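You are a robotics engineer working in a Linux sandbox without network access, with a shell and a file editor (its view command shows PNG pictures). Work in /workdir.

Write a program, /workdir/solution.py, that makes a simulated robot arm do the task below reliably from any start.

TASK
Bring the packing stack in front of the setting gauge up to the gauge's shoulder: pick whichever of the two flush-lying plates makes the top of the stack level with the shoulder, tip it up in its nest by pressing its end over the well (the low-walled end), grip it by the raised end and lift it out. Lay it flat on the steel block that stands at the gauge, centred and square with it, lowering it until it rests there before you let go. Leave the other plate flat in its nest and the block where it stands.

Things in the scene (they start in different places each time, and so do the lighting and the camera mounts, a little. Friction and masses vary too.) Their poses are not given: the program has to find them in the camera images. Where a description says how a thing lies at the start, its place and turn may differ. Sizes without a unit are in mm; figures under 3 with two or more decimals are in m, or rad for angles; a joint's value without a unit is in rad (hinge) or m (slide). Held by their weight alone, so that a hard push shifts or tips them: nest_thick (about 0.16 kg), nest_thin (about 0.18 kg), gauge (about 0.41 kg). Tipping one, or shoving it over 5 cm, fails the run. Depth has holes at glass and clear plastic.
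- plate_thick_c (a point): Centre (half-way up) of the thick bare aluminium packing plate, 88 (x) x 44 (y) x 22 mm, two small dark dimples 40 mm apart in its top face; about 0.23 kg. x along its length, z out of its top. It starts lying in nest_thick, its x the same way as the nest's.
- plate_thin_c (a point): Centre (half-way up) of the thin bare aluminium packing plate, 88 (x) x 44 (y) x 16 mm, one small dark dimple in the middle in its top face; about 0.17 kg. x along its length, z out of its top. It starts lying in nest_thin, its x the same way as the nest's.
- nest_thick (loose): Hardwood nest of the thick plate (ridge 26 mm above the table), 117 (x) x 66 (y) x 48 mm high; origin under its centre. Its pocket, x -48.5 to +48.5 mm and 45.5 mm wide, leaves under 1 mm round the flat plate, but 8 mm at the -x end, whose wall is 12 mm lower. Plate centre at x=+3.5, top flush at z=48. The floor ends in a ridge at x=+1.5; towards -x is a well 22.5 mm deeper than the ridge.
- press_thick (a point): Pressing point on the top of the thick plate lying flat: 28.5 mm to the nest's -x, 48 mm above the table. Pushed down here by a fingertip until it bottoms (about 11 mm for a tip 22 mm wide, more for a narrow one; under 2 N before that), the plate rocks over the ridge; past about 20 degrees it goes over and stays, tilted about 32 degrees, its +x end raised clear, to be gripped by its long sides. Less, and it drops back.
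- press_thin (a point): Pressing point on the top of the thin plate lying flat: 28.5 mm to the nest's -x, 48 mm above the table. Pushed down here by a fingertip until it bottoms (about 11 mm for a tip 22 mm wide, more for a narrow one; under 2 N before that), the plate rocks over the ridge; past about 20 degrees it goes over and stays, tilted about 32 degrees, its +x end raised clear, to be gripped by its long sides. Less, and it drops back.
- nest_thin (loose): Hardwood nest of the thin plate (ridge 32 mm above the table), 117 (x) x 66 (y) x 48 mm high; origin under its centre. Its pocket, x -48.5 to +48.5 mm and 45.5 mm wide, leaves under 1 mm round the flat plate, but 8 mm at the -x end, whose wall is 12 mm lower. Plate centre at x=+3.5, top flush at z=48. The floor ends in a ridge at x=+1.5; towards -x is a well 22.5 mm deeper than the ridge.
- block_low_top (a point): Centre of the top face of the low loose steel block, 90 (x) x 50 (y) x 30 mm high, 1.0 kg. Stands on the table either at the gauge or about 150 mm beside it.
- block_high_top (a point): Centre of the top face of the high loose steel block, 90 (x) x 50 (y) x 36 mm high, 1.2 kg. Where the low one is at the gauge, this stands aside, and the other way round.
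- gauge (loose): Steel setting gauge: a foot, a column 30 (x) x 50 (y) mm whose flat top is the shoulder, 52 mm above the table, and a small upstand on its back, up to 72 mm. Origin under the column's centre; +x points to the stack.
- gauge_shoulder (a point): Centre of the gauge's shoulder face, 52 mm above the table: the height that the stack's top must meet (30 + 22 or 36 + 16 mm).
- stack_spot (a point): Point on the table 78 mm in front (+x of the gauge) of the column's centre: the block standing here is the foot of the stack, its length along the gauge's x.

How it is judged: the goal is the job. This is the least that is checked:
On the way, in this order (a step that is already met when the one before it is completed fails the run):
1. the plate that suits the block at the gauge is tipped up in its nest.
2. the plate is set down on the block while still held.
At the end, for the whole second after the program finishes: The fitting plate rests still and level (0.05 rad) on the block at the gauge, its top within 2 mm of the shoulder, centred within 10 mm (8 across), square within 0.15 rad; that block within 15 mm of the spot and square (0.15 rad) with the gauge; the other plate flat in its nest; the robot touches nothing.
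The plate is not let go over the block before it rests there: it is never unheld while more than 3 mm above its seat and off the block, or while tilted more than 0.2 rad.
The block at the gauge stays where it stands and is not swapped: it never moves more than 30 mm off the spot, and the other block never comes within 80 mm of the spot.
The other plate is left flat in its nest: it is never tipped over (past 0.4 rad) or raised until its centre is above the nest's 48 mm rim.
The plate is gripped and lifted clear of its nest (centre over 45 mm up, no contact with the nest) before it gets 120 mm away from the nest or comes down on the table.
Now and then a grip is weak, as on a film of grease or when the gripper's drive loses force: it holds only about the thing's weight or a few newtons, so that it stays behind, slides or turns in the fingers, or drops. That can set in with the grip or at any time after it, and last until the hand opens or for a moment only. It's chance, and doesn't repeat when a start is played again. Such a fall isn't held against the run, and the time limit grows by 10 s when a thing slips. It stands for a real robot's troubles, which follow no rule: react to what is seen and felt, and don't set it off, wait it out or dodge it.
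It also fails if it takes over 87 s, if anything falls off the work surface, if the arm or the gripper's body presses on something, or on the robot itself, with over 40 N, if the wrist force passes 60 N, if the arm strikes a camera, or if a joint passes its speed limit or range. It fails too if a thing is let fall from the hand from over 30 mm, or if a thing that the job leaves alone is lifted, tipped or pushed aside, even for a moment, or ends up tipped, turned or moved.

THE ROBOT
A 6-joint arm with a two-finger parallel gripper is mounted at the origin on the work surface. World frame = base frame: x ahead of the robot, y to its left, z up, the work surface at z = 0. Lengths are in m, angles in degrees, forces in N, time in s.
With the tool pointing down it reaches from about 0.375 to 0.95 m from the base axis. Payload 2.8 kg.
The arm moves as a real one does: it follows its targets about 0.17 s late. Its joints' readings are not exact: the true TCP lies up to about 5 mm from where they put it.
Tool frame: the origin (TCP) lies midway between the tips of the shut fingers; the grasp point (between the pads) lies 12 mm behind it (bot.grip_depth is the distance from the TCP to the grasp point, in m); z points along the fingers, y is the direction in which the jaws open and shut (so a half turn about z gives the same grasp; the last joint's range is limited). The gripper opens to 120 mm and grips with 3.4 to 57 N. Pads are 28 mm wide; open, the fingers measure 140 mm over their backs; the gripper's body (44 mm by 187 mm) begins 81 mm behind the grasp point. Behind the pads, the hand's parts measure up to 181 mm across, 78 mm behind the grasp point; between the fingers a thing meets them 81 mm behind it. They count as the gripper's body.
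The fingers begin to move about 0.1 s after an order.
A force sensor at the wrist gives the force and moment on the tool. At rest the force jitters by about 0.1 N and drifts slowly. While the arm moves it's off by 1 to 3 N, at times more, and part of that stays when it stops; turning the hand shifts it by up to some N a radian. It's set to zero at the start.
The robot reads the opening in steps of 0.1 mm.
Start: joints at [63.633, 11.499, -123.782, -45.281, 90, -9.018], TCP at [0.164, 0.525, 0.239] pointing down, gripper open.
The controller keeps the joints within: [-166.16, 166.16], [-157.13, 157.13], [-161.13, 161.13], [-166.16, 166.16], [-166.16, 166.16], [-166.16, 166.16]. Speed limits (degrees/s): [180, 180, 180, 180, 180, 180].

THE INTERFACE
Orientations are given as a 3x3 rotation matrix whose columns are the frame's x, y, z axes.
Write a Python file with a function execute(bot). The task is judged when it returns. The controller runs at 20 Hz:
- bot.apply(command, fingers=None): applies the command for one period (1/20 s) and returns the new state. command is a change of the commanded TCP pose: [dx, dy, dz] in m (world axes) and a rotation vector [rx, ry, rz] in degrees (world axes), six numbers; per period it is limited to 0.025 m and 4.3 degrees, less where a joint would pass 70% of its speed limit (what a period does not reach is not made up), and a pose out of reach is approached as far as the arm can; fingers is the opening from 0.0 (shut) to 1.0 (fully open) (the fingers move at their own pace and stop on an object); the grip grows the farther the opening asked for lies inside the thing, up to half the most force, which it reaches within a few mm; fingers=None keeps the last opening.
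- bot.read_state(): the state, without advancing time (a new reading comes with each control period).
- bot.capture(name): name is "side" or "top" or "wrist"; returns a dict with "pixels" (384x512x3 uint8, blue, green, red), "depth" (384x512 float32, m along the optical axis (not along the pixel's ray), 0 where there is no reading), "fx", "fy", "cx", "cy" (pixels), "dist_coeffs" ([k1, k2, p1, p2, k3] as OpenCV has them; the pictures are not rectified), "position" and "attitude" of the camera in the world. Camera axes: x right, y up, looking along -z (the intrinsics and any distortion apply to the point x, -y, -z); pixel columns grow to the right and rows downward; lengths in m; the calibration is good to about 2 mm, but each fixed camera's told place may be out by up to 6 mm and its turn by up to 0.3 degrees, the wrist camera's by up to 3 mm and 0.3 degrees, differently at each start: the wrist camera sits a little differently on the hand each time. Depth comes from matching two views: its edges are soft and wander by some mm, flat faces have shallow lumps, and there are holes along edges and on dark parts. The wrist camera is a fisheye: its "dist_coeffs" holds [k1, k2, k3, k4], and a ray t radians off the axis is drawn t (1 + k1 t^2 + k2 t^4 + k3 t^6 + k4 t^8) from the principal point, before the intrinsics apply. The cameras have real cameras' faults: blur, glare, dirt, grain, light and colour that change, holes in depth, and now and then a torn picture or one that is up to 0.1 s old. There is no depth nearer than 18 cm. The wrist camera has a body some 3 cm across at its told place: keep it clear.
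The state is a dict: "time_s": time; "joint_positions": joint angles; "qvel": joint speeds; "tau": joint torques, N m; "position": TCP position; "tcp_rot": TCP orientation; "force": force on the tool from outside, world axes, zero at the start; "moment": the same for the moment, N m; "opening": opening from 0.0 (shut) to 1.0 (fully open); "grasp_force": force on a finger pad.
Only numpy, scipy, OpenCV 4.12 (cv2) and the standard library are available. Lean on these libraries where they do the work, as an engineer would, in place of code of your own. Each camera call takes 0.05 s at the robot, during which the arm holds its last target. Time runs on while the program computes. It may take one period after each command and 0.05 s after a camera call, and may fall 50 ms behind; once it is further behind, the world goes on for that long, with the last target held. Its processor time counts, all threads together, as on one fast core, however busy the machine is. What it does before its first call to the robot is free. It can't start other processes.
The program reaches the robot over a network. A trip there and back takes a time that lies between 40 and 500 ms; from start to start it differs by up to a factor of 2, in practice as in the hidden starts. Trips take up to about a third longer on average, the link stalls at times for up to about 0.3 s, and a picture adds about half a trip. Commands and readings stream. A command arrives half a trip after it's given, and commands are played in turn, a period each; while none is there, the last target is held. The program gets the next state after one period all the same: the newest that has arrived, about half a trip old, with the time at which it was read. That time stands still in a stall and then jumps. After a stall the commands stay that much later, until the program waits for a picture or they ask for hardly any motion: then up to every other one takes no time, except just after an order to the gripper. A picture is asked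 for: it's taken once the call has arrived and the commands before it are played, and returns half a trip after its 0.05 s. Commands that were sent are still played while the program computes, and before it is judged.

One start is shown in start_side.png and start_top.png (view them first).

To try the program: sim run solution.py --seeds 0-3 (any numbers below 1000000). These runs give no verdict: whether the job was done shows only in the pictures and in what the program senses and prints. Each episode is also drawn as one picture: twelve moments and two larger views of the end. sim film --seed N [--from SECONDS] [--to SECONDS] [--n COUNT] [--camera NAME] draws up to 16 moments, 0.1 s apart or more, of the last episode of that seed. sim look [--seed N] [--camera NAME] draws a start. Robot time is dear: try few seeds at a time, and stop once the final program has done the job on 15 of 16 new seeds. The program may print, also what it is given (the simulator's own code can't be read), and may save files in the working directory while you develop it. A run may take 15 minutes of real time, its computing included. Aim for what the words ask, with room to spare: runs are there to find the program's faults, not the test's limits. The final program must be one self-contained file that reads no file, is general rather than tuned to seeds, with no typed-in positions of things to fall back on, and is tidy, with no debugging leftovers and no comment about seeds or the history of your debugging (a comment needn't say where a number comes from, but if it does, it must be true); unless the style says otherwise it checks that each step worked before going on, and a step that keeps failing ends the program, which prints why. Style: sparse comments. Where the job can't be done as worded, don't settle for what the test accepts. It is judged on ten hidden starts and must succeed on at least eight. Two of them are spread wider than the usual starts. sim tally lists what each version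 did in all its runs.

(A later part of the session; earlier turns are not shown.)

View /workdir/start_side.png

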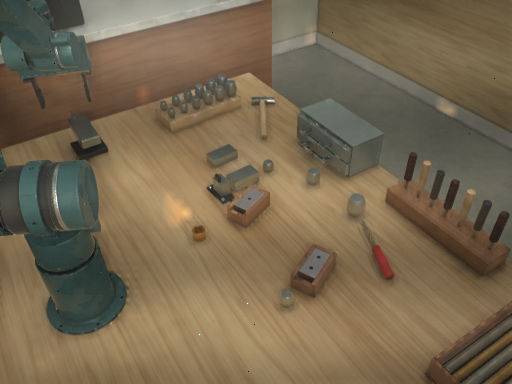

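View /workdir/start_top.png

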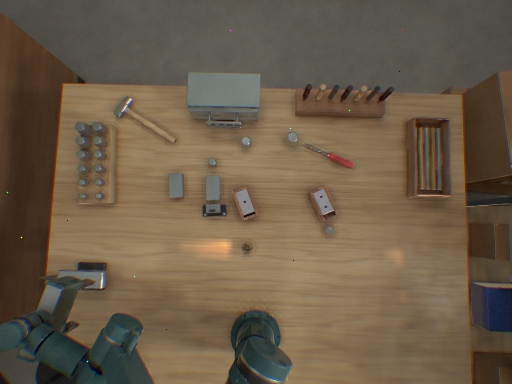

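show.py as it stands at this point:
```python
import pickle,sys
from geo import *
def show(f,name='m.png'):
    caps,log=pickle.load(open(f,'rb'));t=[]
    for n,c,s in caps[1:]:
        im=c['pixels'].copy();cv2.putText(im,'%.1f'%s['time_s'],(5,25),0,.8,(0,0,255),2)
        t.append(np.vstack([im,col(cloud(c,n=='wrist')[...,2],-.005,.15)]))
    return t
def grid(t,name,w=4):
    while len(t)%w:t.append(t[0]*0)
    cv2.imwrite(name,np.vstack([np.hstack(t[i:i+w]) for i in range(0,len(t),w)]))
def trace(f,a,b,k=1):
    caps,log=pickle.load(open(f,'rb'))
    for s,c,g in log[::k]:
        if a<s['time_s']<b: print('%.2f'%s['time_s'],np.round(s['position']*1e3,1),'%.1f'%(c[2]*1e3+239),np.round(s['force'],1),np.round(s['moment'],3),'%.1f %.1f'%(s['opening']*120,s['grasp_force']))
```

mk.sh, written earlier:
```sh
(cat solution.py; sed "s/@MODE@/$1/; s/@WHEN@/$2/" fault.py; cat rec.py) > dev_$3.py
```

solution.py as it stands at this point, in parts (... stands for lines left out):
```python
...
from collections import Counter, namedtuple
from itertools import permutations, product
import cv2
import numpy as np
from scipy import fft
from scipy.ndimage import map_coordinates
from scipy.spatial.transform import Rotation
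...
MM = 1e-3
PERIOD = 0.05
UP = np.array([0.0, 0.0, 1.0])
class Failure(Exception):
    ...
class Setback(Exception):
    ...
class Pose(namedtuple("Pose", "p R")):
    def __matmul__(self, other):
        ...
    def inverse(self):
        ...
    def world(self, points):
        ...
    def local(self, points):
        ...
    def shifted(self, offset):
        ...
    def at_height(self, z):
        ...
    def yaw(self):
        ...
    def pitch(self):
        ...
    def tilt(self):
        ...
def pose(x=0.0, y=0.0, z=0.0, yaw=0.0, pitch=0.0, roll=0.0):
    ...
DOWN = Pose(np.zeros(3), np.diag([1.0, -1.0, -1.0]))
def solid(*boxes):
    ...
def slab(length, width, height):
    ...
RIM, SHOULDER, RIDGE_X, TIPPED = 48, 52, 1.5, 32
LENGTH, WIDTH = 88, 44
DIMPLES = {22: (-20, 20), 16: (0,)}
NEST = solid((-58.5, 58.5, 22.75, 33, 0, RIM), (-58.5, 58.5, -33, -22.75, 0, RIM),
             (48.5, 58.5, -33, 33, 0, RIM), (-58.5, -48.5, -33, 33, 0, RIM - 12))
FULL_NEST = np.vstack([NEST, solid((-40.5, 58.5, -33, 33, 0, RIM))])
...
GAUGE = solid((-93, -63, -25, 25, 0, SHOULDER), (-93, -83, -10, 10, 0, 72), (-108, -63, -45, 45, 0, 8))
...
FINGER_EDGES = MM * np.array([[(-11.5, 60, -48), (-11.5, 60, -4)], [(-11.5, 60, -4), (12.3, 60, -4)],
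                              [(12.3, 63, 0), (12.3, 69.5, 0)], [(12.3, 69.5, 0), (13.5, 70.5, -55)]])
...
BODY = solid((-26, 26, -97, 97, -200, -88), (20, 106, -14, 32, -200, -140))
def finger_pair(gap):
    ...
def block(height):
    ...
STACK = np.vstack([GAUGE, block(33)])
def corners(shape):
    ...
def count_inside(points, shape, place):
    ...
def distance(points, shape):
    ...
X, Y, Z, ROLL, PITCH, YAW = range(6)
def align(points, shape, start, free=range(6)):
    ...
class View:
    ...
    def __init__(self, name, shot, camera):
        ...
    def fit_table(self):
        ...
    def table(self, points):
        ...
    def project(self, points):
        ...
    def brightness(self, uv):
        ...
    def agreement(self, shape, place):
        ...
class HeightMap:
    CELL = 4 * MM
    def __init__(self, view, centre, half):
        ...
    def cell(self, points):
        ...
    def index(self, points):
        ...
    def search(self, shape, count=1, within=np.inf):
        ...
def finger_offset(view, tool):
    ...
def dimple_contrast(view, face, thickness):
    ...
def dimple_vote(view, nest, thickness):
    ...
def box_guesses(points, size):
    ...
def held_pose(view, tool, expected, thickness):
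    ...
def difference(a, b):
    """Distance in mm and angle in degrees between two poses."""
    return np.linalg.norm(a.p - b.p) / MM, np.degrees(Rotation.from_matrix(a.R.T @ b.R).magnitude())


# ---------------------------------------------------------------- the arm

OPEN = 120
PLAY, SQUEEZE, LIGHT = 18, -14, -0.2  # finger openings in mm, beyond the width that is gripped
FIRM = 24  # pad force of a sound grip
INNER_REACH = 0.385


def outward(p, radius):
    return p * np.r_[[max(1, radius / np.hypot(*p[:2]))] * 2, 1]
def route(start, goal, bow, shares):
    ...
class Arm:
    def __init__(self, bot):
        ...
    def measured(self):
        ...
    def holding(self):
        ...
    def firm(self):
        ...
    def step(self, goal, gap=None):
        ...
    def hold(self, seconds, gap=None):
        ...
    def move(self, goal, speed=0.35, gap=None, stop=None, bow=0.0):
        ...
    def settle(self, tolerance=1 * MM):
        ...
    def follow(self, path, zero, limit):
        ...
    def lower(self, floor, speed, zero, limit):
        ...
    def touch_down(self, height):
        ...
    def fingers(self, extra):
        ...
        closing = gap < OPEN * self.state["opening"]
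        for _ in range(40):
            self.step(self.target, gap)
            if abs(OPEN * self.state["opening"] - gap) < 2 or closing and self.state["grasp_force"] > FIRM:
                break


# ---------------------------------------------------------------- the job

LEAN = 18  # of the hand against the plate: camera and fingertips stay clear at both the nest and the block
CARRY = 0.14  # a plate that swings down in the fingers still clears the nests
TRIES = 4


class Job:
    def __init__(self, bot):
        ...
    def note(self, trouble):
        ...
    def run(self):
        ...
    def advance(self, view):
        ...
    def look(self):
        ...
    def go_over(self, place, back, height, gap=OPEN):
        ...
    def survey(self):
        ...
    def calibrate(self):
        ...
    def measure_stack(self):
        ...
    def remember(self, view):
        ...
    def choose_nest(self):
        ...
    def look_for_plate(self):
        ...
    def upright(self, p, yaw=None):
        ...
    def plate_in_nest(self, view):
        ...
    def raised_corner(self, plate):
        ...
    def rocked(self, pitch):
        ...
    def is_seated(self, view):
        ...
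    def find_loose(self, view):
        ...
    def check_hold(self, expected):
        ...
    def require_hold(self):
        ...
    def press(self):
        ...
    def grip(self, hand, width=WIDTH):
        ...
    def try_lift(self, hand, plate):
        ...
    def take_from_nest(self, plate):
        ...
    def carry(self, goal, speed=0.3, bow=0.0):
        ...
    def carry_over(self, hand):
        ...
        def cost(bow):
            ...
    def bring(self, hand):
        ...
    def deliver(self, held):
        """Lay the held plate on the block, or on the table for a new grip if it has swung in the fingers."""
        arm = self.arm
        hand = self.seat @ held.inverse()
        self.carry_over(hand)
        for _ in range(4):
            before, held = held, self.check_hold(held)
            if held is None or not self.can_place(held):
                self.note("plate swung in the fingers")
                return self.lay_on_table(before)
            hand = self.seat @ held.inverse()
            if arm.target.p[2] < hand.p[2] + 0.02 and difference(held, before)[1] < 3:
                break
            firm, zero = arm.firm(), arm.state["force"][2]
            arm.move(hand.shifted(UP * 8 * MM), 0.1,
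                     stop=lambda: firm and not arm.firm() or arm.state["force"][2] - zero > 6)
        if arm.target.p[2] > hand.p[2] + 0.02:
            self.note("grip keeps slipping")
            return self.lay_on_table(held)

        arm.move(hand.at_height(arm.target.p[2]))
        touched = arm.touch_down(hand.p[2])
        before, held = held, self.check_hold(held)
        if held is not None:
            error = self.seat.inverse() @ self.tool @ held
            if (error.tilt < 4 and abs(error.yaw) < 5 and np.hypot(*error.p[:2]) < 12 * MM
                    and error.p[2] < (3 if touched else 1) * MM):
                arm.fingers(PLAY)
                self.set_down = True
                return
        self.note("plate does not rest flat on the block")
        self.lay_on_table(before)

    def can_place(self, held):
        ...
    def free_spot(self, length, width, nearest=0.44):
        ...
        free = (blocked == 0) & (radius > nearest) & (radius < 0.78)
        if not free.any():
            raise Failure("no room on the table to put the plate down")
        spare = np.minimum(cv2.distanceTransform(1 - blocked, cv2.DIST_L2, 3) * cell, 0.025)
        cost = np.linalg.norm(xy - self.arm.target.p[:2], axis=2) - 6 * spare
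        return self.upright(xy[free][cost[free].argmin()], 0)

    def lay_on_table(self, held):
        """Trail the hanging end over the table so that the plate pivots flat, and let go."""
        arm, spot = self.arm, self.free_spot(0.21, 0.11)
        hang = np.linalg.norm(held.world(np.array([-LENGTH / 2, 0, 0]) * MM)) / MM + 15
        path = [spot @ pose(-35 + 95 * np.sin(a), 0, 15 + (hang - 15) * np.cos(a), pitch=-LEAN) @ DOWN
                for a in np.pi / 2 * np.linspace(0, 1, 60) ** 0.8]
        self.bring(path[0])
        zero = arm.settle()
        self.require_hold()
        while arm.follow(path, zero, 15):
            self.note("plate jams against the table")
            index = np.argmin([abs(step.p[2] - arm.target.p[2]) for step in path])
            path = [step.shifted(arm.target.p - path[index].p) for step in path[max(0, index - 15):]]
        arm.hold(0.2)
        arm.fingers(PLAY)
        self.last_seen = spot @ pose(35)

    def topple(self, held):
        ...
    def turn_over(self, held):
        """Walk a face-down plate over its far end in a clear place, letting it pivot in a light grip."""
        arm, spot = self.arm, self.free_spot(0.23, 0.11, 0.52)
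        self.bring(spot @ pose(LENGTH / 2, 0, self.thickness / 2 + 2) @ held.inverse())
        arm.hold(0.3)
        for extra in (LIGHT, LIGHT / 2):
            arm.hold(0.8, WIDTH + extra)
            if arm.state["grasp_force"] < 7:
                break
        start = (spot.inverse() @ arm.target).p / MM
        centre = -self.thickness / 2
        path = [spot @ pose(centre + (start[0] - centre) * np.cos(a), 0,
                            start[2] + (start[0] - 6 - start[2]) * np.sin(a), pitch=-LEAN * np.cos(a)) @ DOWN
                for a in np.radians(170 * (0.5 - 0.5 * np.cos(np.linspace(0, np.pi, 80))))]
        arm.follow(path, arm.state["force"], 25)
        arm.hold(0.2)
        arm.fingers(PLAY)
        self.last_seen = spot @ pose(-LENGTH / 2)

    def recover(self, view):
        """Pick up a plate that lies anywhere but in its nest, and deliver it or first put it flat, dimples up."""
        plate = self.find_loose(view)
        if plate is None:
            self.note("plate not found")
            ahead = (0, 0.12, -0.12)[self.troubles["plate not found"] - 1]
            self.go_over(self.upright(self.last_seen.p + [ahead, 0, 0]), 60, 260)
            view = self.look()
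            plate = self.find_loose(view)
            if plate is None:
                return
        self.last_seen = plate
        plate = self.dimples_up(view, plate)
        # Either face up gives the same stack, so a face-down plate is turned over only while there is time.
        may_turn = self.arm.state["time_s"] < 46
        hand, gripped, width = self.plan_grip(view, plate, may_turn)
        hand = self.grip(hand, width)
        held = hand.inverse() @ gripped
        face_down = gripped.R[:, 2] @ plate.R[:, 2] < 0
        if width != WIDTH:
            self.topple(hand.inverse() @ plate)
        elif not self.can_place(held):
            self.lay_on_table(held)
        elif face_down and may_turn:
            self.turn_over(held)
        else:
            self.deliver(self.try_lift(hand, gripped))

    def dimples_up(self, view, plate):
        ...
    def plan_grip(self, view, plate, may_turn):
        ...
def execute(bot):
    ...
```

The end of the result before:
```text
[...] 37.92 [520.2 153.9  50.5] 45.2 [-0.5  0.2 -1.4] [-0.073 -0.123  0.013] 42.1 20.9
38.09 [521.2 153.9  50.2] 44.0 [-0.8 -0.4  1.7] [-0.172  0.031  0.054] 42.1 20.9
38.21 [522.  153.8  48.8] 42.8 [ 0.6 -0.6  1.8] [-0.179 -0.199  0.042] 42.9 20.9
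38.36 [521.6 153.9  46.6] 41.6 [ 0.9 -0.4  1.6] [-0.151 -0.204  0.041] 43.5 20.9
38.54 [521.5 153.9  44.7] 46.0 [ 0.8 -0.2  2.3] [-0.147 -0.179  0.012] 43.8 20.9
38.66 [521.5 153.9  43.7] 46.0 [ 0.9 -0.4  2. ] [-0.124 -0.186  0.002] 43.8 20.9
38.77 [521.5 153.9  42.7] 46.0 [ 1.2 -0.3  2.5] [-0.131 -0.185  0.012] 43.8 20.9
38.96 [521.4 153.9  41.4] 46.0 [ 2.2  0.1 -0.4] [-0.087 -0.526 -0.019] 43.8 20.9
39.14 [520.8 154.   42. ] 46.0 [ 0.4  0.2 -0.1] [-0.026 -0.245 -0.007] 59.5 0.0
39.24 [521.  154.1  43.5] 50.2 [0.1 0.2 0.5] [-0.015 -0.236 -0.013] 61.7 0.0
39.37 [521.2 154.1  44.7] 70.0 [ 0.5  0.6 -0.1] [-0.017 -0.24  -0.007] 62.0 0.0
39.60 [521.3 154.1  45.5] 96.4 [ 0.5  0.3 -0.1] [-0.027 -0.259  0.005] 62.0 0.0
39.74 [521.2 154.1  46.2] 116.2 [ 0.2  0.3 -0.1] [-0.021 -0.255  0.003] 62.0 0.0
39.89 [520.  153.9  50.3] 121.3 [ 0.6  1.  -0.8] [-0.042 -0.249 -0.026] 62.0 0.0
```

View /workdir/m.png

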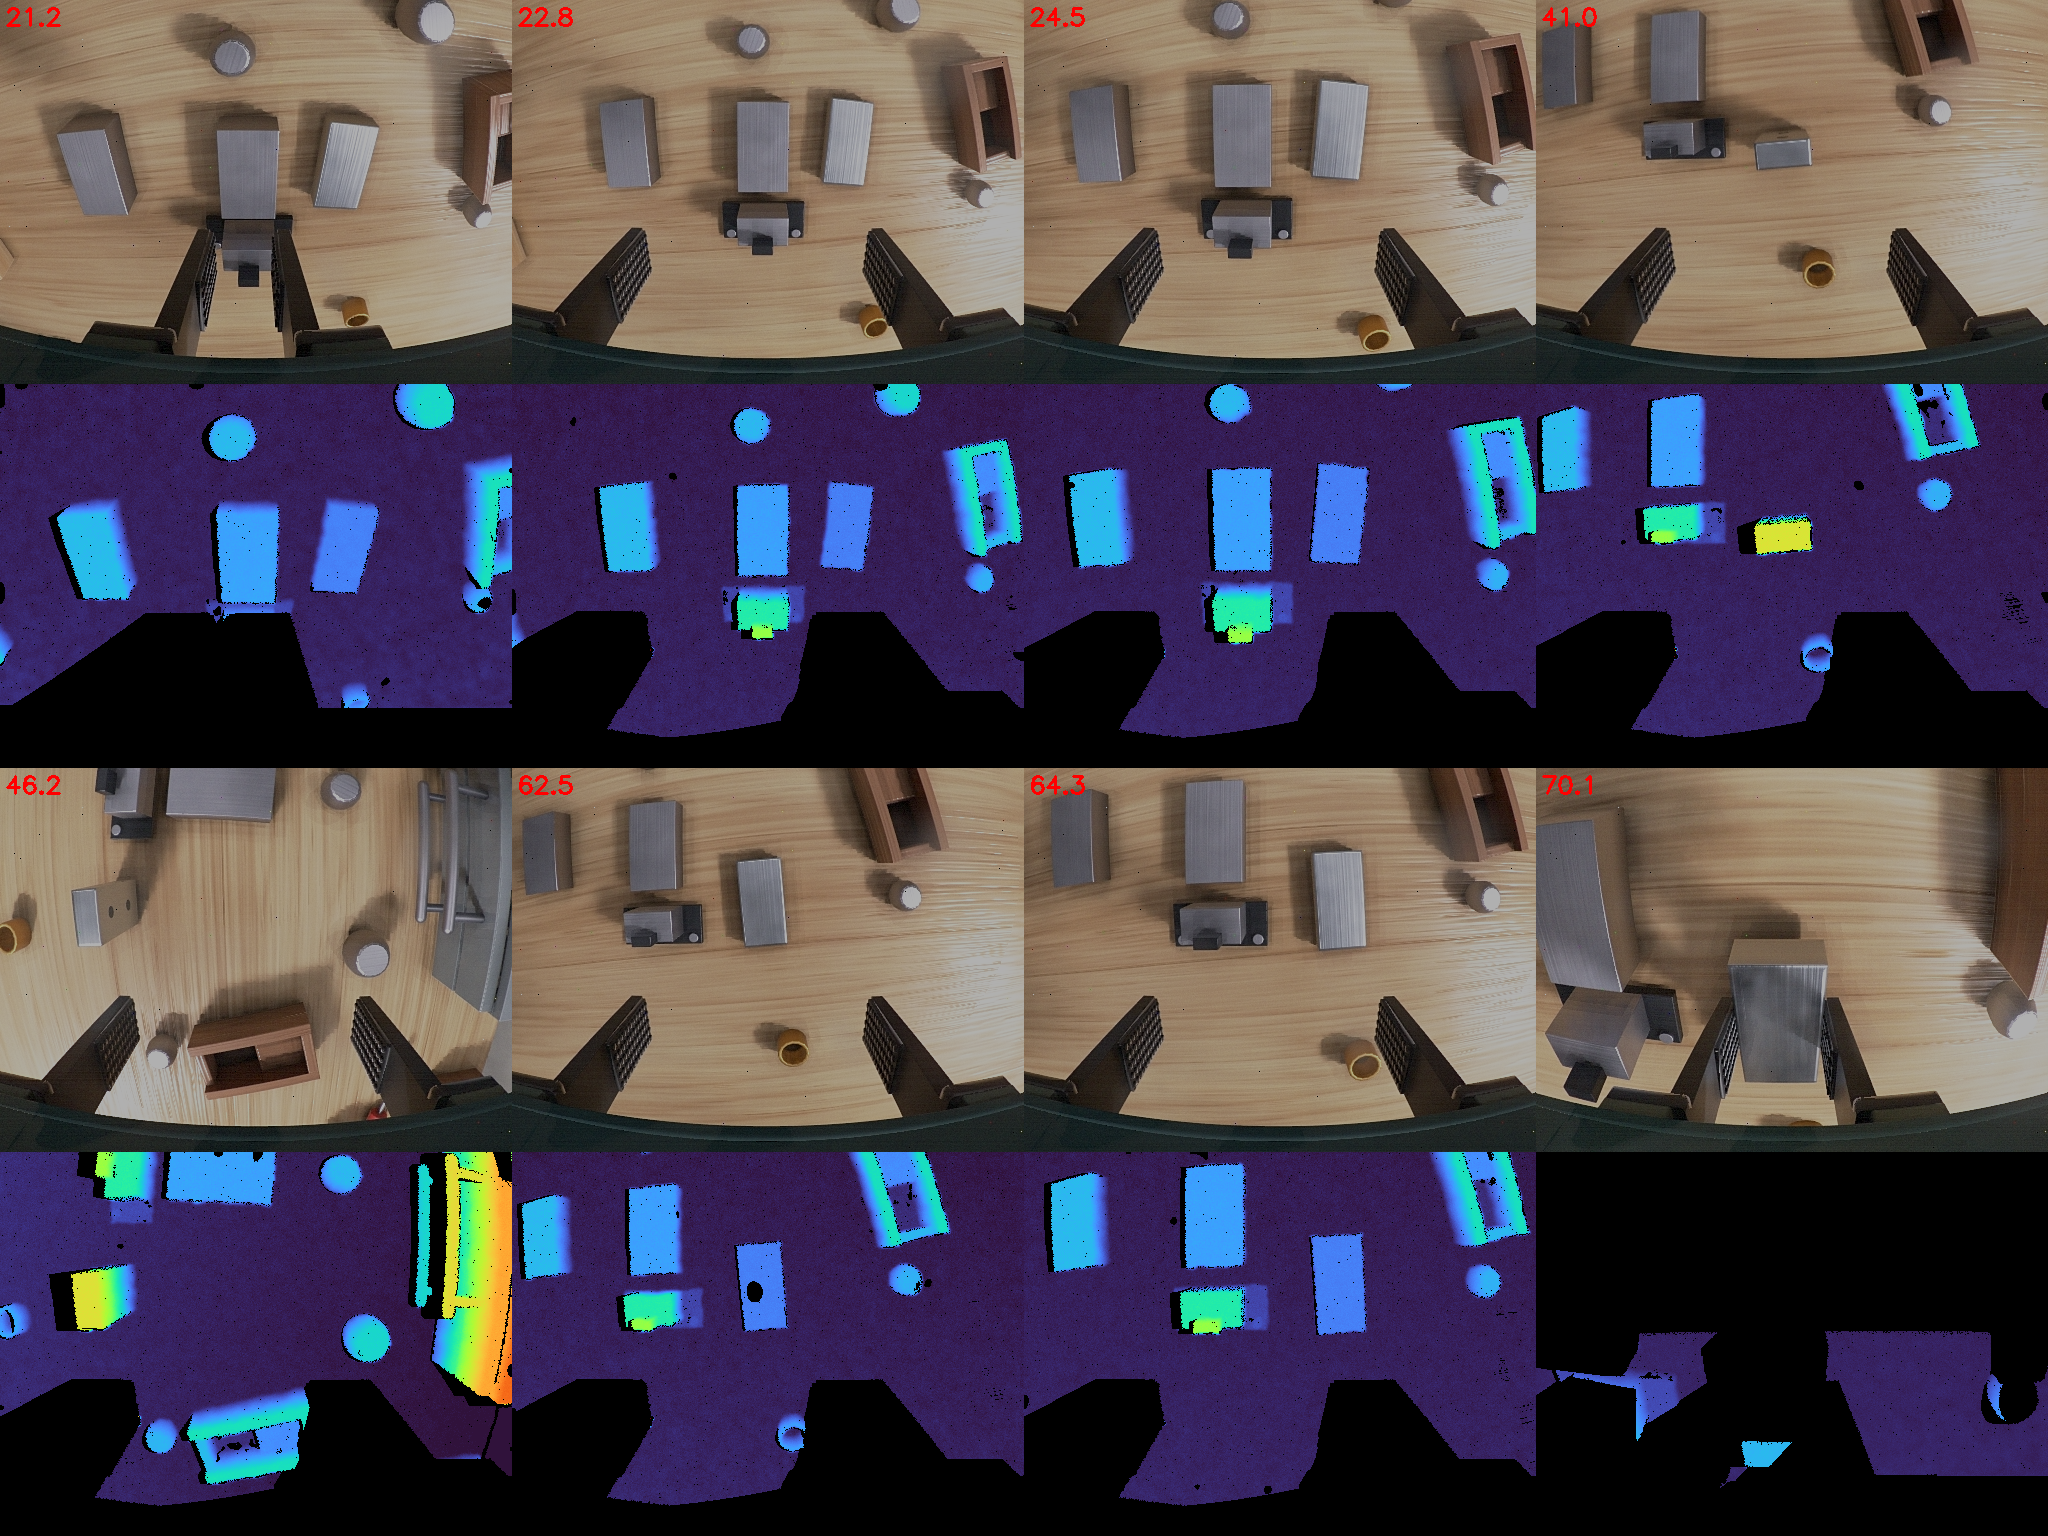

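```bash
cd /workdir; python3 -c "
from show import *
grid(show('d/r_219815270.pk')[2:6],'m.png')
trace('d/r_219815270.pk',14.6,17.5,1);print();trace('d/r_219236843.pk',30,38,6)"
```

View /workdir/m.png

```text
14.63 [613.5 -97.1  55.7] 54.7 [ 0.7  0.4 -0.1] [ 0.076  0.197 -0.017] 62.0 0.0
14.68 [613.5 -97.1  55.6] 54.3 [ 0.6  0.4 -0.1] [ 0.066  0.171 -0.003] 62.0 0.0
14.72 [613.5 -97.1  55.6] 53.9 [ 0.6  0.4 -0. ] [ 0.068  0.177 -0.021] 62.0 0.0
14.78 [613.5 -97.1  55.5] 53.5 [ 0.6  0.4 -0.1] [ 0.083  0.185 -0.016] 62.0 0.0
14.82 [613.5 -97.1  55.5] 53.1 [ 0.6  0.3 -0.1] [ 0.084  0.182 -0.015] 62.0 0.0
14.85 [613.4 -97.1  55.5] 52.7 [ 0.6  0.3 -0.1] [ 0.075  0.198 -0.003] 62.0 0.0
14.90 [613.5 -97.1  55.5] 52.3 [ 0.6  0.3 -0. ] [0.077 0.182 0.   ] 62.0 0.0
15.01 [613.4 -97.1  55.4] 51.9 [ 0.7  0.3 -0. ] [ 0.079  0.181 -0.013] 62.0 0.0
15.06 [613.3 -97.   55. ] 51.9 [ 0.5  0.1 -0.1] [ 0.077  0.201 -0.02 ] 62.0 0.0
15.11 [613.2 -97.   54.8] 51.9 [ 0.4  0.4 -0.1] [ 0.085  0.198 -0.017] 62.0 0.0
15.16 [613.2 -97.   54.4] 51.9 [0.3 0.7 0.3] [ 0.069  0.205 -0.02 ] 62.0 0.0
15.22 [613.5 -97.1  54. ] 51.9 [0.6 0.6 0.2] [ 0.086  0.172 -0.029] 62.0 0.0
15.28 [613.6 -97.2  53.7] 51.9 [0.7 0.6 0.3] [ 0.099  0.183 -0.013] 62.0 0.0
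15.32 [613.5 -97.1  53.3] 51.9 [0.6 0.4 0.3] [ 0.086  0.173 -0.018] 62.0 0.0
15.38 [613.5 -97.1  52.8] 51.9 [0.5 0.7 0.3] [ 0.079  0.202 -0.01 ] 62.0 0.0
15.43 [613.5 -97.1  52.4] 51.9 [0.7 0.6 0.3] [ 0.081  0.198 -0.016] 62.0 0.0
15.47 [613.4 -97.1  52.1] 51.9 [0.8 0.4 0.2] [ 0.078  0.187 -0.034] 62.0 0.0
15.52 [613.4 -97.1  51.7] 51.9 [0.4 0.6 0.2] [ 0.094  0.176 -0.024] 62.0 0.0
15.57 [613.4 -97.1  51.6] 51.9 [0.4 0.3 0.1] [ 0.063  0.186 -0.019] 62.0 0.0
15.62 [613.4 -97.1  51.5] 51.9 [0.4 0.3 0.1] [ 0.075  0.176 -0.016] 62.0 0.0
15.68 [613.4 -97.1  51.5] 51.9 [0.4 0.4 0.2] [ 0.079  0.191 -0.019] 58.8 0.0
15.71 [613.4 -97.1  51.5] 51.9 [0.5 0.4 0.2] [ 0.068  0.192 -0.005] 52.4 0.0
15.76 [613.4 -97.   51.5] 51.9 [ 0.7  0.8 -0.1] [0.166 0.165 0.008] 43.6 28.5
15.81 [613.4 -97.   51.4] 51.9 [0.5 1.2 0.3] [0.28  0.192 0.02 ] 43.6 28.5
15.83 [613.4 -97.1  51.4] 51.9 [0.6 1.4 0.3] [0.331 0.187 0.023] 43.6 28.5
15.83 [613.4 -97.1  51.4] 51.9 [0.6 1.4 0.3] [0.331 0.187 0.023] 43.6 28.5
15.88 [613.4 -97.1  51.4] 52.4 [0.6 1.7 0.3] [0.332 0.169 0.026] 43.6 28.5
15.93 [613.4 -97.1  51.4] 53.7 [0.6 1.7 0.3] [0.371 0.166 0.044] 43.6 28.5
16.04 [613.4 -97.1  51.4] 55.6 [0.7 2.  0.5] [0.425 0.154 0.049] 43.6 28.5
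16.09 [613.4 -97.1  51.4] 57.9 [0.8 2.1 0.3] [0.48  0.137 0.044] 43.6 28.5
16.14 [613.4 -97.1  51.4] 60.2 [0.9 2.2 0.2] [0.52  0.123 0.049] 43.6 28.5
16.19 [613.4 -97.2  51.4] 62.2 [0.7 2.3 0.1] [0.525 0.155 0.039] 43.6 28.5
16.27 [613.4 -97.2  51.4] 63.5 [0.7 2.3 0.2] [0.524 0.133 0.042] 43.6 28.5
16.32 [613.4 -97.2  51.4] 63.9 [0.6 2.4 0.1] [0.543 0.143 0.048] 43.6 28.5
16.36 [613.4 -97.2  51.4] 63.9 [0.7 2.5 0.2] [0.567 0.16  0.035] 43.6 28.5
16.41 [613.3 -97.3  51.4] 63.9 [0.6 2.4 0.3] [0.545 0.159 0.044] 43.6 28.5
16.46 [613.3 -97.3  51.4] 63.9 [0.6 2.4 0.2] [0.558 0.175 0.049] 43.6 28.5
16.50 [613.3 -97.3  51.4] 63.9 [0.6 2.4 0.3] [0.574 0.183 0.031] 43.6 28.5
16.55 [613.3 -97.3  51.4] 63.9 [0.7 2.5 0. ] [0.577 0.141 0.047] 43.6 28.5
16.60 [612.9 -97.9  51.8] 63.9 [ 0.2  0.9 -4. ] [ 0.249  0.289 -0.015] 43.6 28.5
16.68 [614.1 -98.7  55.5] 63.9 [ 1.   1.2 -2.4] [0.206 0.285 0.001] 43.6 28.5
17.26 [613.3 -98.4  63.4] 63.9 [ 0.9  0.6 -2.6] [0.156 0.217 0.012] 43.5 28.5
17.31 [613.2 -98.4  63.4] 63.9 [ 0.8  0.6 -2.8] [ 0.139  0.255 -0.017] 43.5 28.5
17.36 [613.1 -98.3  63.3] 63.9 [ 0.7  0.5 -2.8] [ 0.132  0.268 -0.034] 43.5 28.5
17.44 [613.2 -98.2  63.3] 63.9 [ 0.5  0.4 -2.7] [ 0.111  0.278 -0.016] 43.5 28.5
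17.49 [613.2 -98.2  63.4] 63.5 [ 0.6  0.5 -2.7] [0.117 0.289 0.007] 43.5 28.5

30.16 [606.   99.4 125.6] 47.7 [-0.1  0.8 -1.6] [-0.007 -0.473  0.001] 43.8 28.5
30.48 [604.1  99.3  92.5] 21.8 [-0.9  1.  -1.9] [ 0.004 -0.478  0.009] 43.8 28.5
30.77 [603.6  99.3  57.5] 12.2 [ 0.5  0.4 -3.3] [-0.018 -0.471 -0.01 ] 43.8 28.5
31.02 [603.4  99.3  33.1] 12.2 [-0.6  0.4 -2.9] [ 0.002 -0.475 -0.009] 43.8 28.5
31.33 [603.5  99.3  15. ] 12.2 [ 0.5 -0.3  2.8] [-0.004  0.129  0.002] 43.8 28.5
31.63 [604.2  99.3  12.7] 12.2 [3.5 0.7 3.9] [-0.008 -0.405  0.002] 43.8 28.5
31.97 [602.7  99.4  11.2] 12.3 [-0.   0.4  0.9] [-0.01  -0.187 -0.008] 43.9 5.5
32.28 [602.7  99.4  11.2] 15.4 [-0.3  0.4  1.6] [-0.016 -0.114 -0.012] 43.9 5.5
32.53 [602.7  99.4  11.2] 23.2 [-0.3  0.4  1.5] [-0.02  -0.103 -0.016] 43.9 5.5
32.86 [602.7  99.4  11.2] 34.6 [-0.3  0.4  1.5] [-0.017 -0.096 -0.008] 43.9 5.5
33.16 [605.3  99.4  19.8] 47.8 [ 0.8  0.7 -1.8] [-0.011 -0.426 -0.014] 43.9 5.4
33.43 [598.   99.3  28.2] 59.9 [ 0.   0.9 -2. ] [ 0.004 -0.42  -0.007] 43.9 5.2
33.77 [589.   99.6  43.1] 67.6 [ 0.4 -0.1 -1.3] [-0.089 -0.424  0.019] 43.9 5.0
34.07 [572.5  99.9  56.5] 68.8 [ 0.9  0.2 -0.9] [-0.034 -0.414 -0.008] 43.9 4.9
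34.34 [552.3  99.9  67.2] 63.3 [3.  0.2 2.8] [-0.028 -0.573 -0.011] 43.9 4.8
34.67 [520.2 100.   73.3] 53.1 [ 0.2  0.7 -2.2] [ 0.002 -0.023 -0.014] 43.9 4.8
34.98 [491.2 100.1  71. ] 41.4 [-0.6  1.   1.1] [ 0.007  0.071 -0.003] 43.9 4.8
35.23 [473.2 100.2  65.5] 31.2 [-1.3  1.   7.7] [-0.037  0.006 -0.027] 43.9 4.9
35.58 [451.8 100.2  50.8] 24.4 [-3.1  0.3  5.9] [-0.027  0.505 -0.013] 43.9 5.0
35.86 [442.6 100.2  40.1] 22.1 [-3.6  0.2  3.9] [-0.036  0.667 -0.005] 43.9 5.0
36.15 [434.8  99.9  28.9] 22.1 [-2.2  0.6  0.4] [0.103 0.511 0.05 ] 43.9 5.0
36.46 [430.   99.4  22.3] 22.1 [ 0.1  1.3 -1. ] [0.182 0.216 0.107] 43.9 5.2
36.77 [430.5  99.   21.8] 22.1 [-0.1  0.5  0. ] [ 0.019  0.285 -0.005] 59.0 0.0
37.05 [430.7  98.9  21.7] 46.7 [-0.1  0.4  0.4] [ 0.011  0.256 -0.003] 62.0 0.0
37.34 [430.7  98.9  21.7] 104.2 [-0.1  0.5  0.1] [-0.004  0.267 -0.005] 62.0 0.0
37.64 [432.6  98.9  42.4] 124.4 [-0.9  0.6 -0.7] [-0.007  0.275 -0.005] 62.0 0.0
37.98 [434.1  99.1 103.1] 167.0 [-0.   1.4 -0.2] [ 0.003  0.245 -0.012] 62.0 0.0
```

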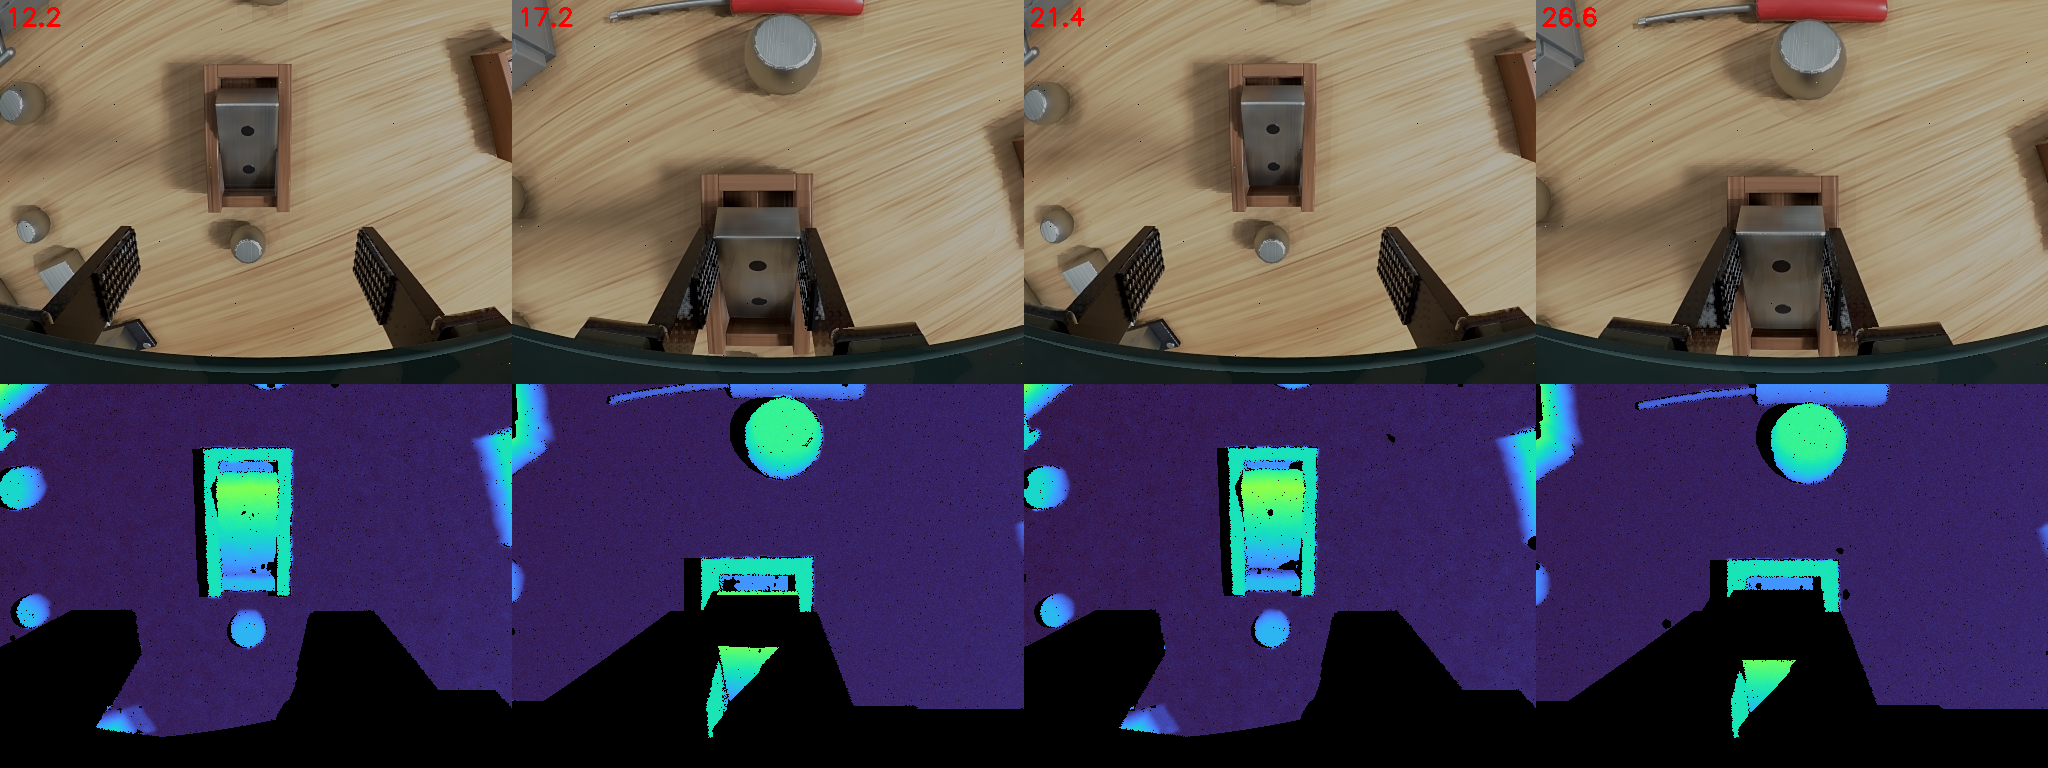

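```bash
cd /workdir; python3 - <<'E'
exec(open('ed.py').read())
rep("PLAY, SQUEEZE, LIGHT = 18, -14, -0.2  #","PLAY, SQUEEZE = 18, -14  #")
rep('''        arm.hold(0.3)
        for extra in (LIGHT, LIGHT / 2):
            arm.hold(0.8, WIDTH + extra)
            if arm.state["grasp_force"] < 7:
                break
''','''        arm.loosen()
''')
rep('''
# ---------------------------------------------------------------- the job''','''    def loosen(self):
        """Ease the grip to just under 4 N; it grows by about 43 N per mm."""
        gap = self.width - 0.2
        self.hold(0.2)
        self.hold(0.9, gap)
        self.hold(0.2, gap + np.clip((self.state["grasp_force"] - 3.6) / 43, 0, 0.1))


# ---------------------------------------------------------------- the job''')
rep('''    def lay_on_table(self, held):
        """Trail the hanging end over the table so that the plate pivots flat, and let go."""
        arm, spot = self.arm, self.free_spot(0.21, 0.11)
''','''    def lay_on_table(self, held, way=1):
        """Trail the hanging end over the table, forwards or back, so that the plate pivots flat, and let go."""
        arm, spot = self.arm, self.free_spot(0.21, 0.11, 0.44 if way > 0 else 0.52)
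''')
rep("pose(-35 + 95 * np.sin(a), 0, 15 + (hang - 15) * np.cos(a), pitch=-LEAN)","pose(way * (95 * np.sin(a) - 35), 0, 15 + (hang - 15) * np.cos(a), pitch=-way * LEAN)")
rep("self.last_seen = spot @ pose(35)","self.last_seen = spot @ pose(35 * way)")
rep('''        face_down = gripped.R[:, 2] @ plate.R[:, 2] < 0
''','''        face_down = gripped.R[:, 2] @ plate.R[:, 2] < 0
        on_end = (DOWN @ held).pitch > 70
''')
rep('''            self.lay_on_table(held)
        elif face_down''','''            self.lay_on_table(held, -1 if face_down and on_end else 1)
        elif face_down''')
s=s.replace("                break\n\n    def loosen","                break\n\n    def loosen").replace("                break\n\n\n    def loosen","                break\n\n    def loosen")
save()
E
grep -n -B4 "def loosen" solution.py; sh mk.sh drop "z>.135 and y>.15" a;  sim run dev_a.py --seeds 14-16
```

```text
458-            self.step(self.target, gap)
459-            if abs(OPEN * self.state["opening"] - gap) < 2 or closing and self.state["grasp_force"] > FIRM:
460-                break
461-
462:    def loosen(self):
seed 14: ran (67.24 s, 0.98 s of it while the program computed)
  peaks (forces smoothed over 0.04 s; joint_speed as a share of its limit): {'wrist_N': 10.29, 'joint_speed': 0.67}
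  printed:
    block 29.9 mm high: taking the 22 mm plate
    FAULT drop 19.475
    21.0 s: plate slipped out of the fingers
    plate found at [603. 113.   9.] mm, tilted 0, dimple contrast -0.01
    plate found at [477.  86.  10.] mm, tilted 0, dimple contrast 0.80
    45.3 s: fingers did not get down beside the plate
    plate found at [477.  87.   9.] mm, tilted 0, dimple contrast 0.83
    plate off its seat by [-0.1  0.1  0.1] mm, turned 0.3, tilted 0.3
    done: the stack is level with the shoulder
    REC /workdir/d/r_220030022.pk t=65.8
seed 15: ran (45.05 s, 0.68 s of it while the program computed)
  peaks (forces smoothed over 0.04 s; joint_speed as a share of its limit): {'wrist_N': 6.44, 'joint_speed': 0.42}
  printed:
    block 30.0 mm high: taking the 22 mm plate
    FAULT drop 22.0083
    22.7 s: plate slipped out of the fingers
    plate found at [549. 156.  10.] mm, tilted 1, dimple contrast 1.01
    plate off its seat by [-1.2  0.3  0.1] mm, turned 1.1, tilted 0.7
    done: the stack is level with the shoulder
    REC /workdir/d/r_219991723.pk t=43.5
seed 16: ran (48.91 s, 0.68 s of it while the program computed)
  peaks (forces smoothed over 0.04 s; joint_speed as a share of its limit): {'wrist_N': 6.53, 'joint_speed': 0.39}
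  printed:
    block 30.1 mm high: taking the 22 mm plate
    FAULT drop 25.175
    26.8 s: plate slipped out of the fingers
    plate found at [533. 157.  39.] mm, tilted 0, dimple contrast 1.06
    plate off its seat by [-0.3 -0.5  0.2] mm, turned -0.2, tilted 0.5
    done: the stack is level with the shoulder
    REC /workdir/d/r_220005083.pk t=47.4
seed 14 drawn, picture: /workdir/pics/film_34_14.png
seed 15 drawn, picture: /workdir/pics/film_34_15.png
seed 16 drawn, picture: /workdir/pics/film_34_16.png
3 run
```

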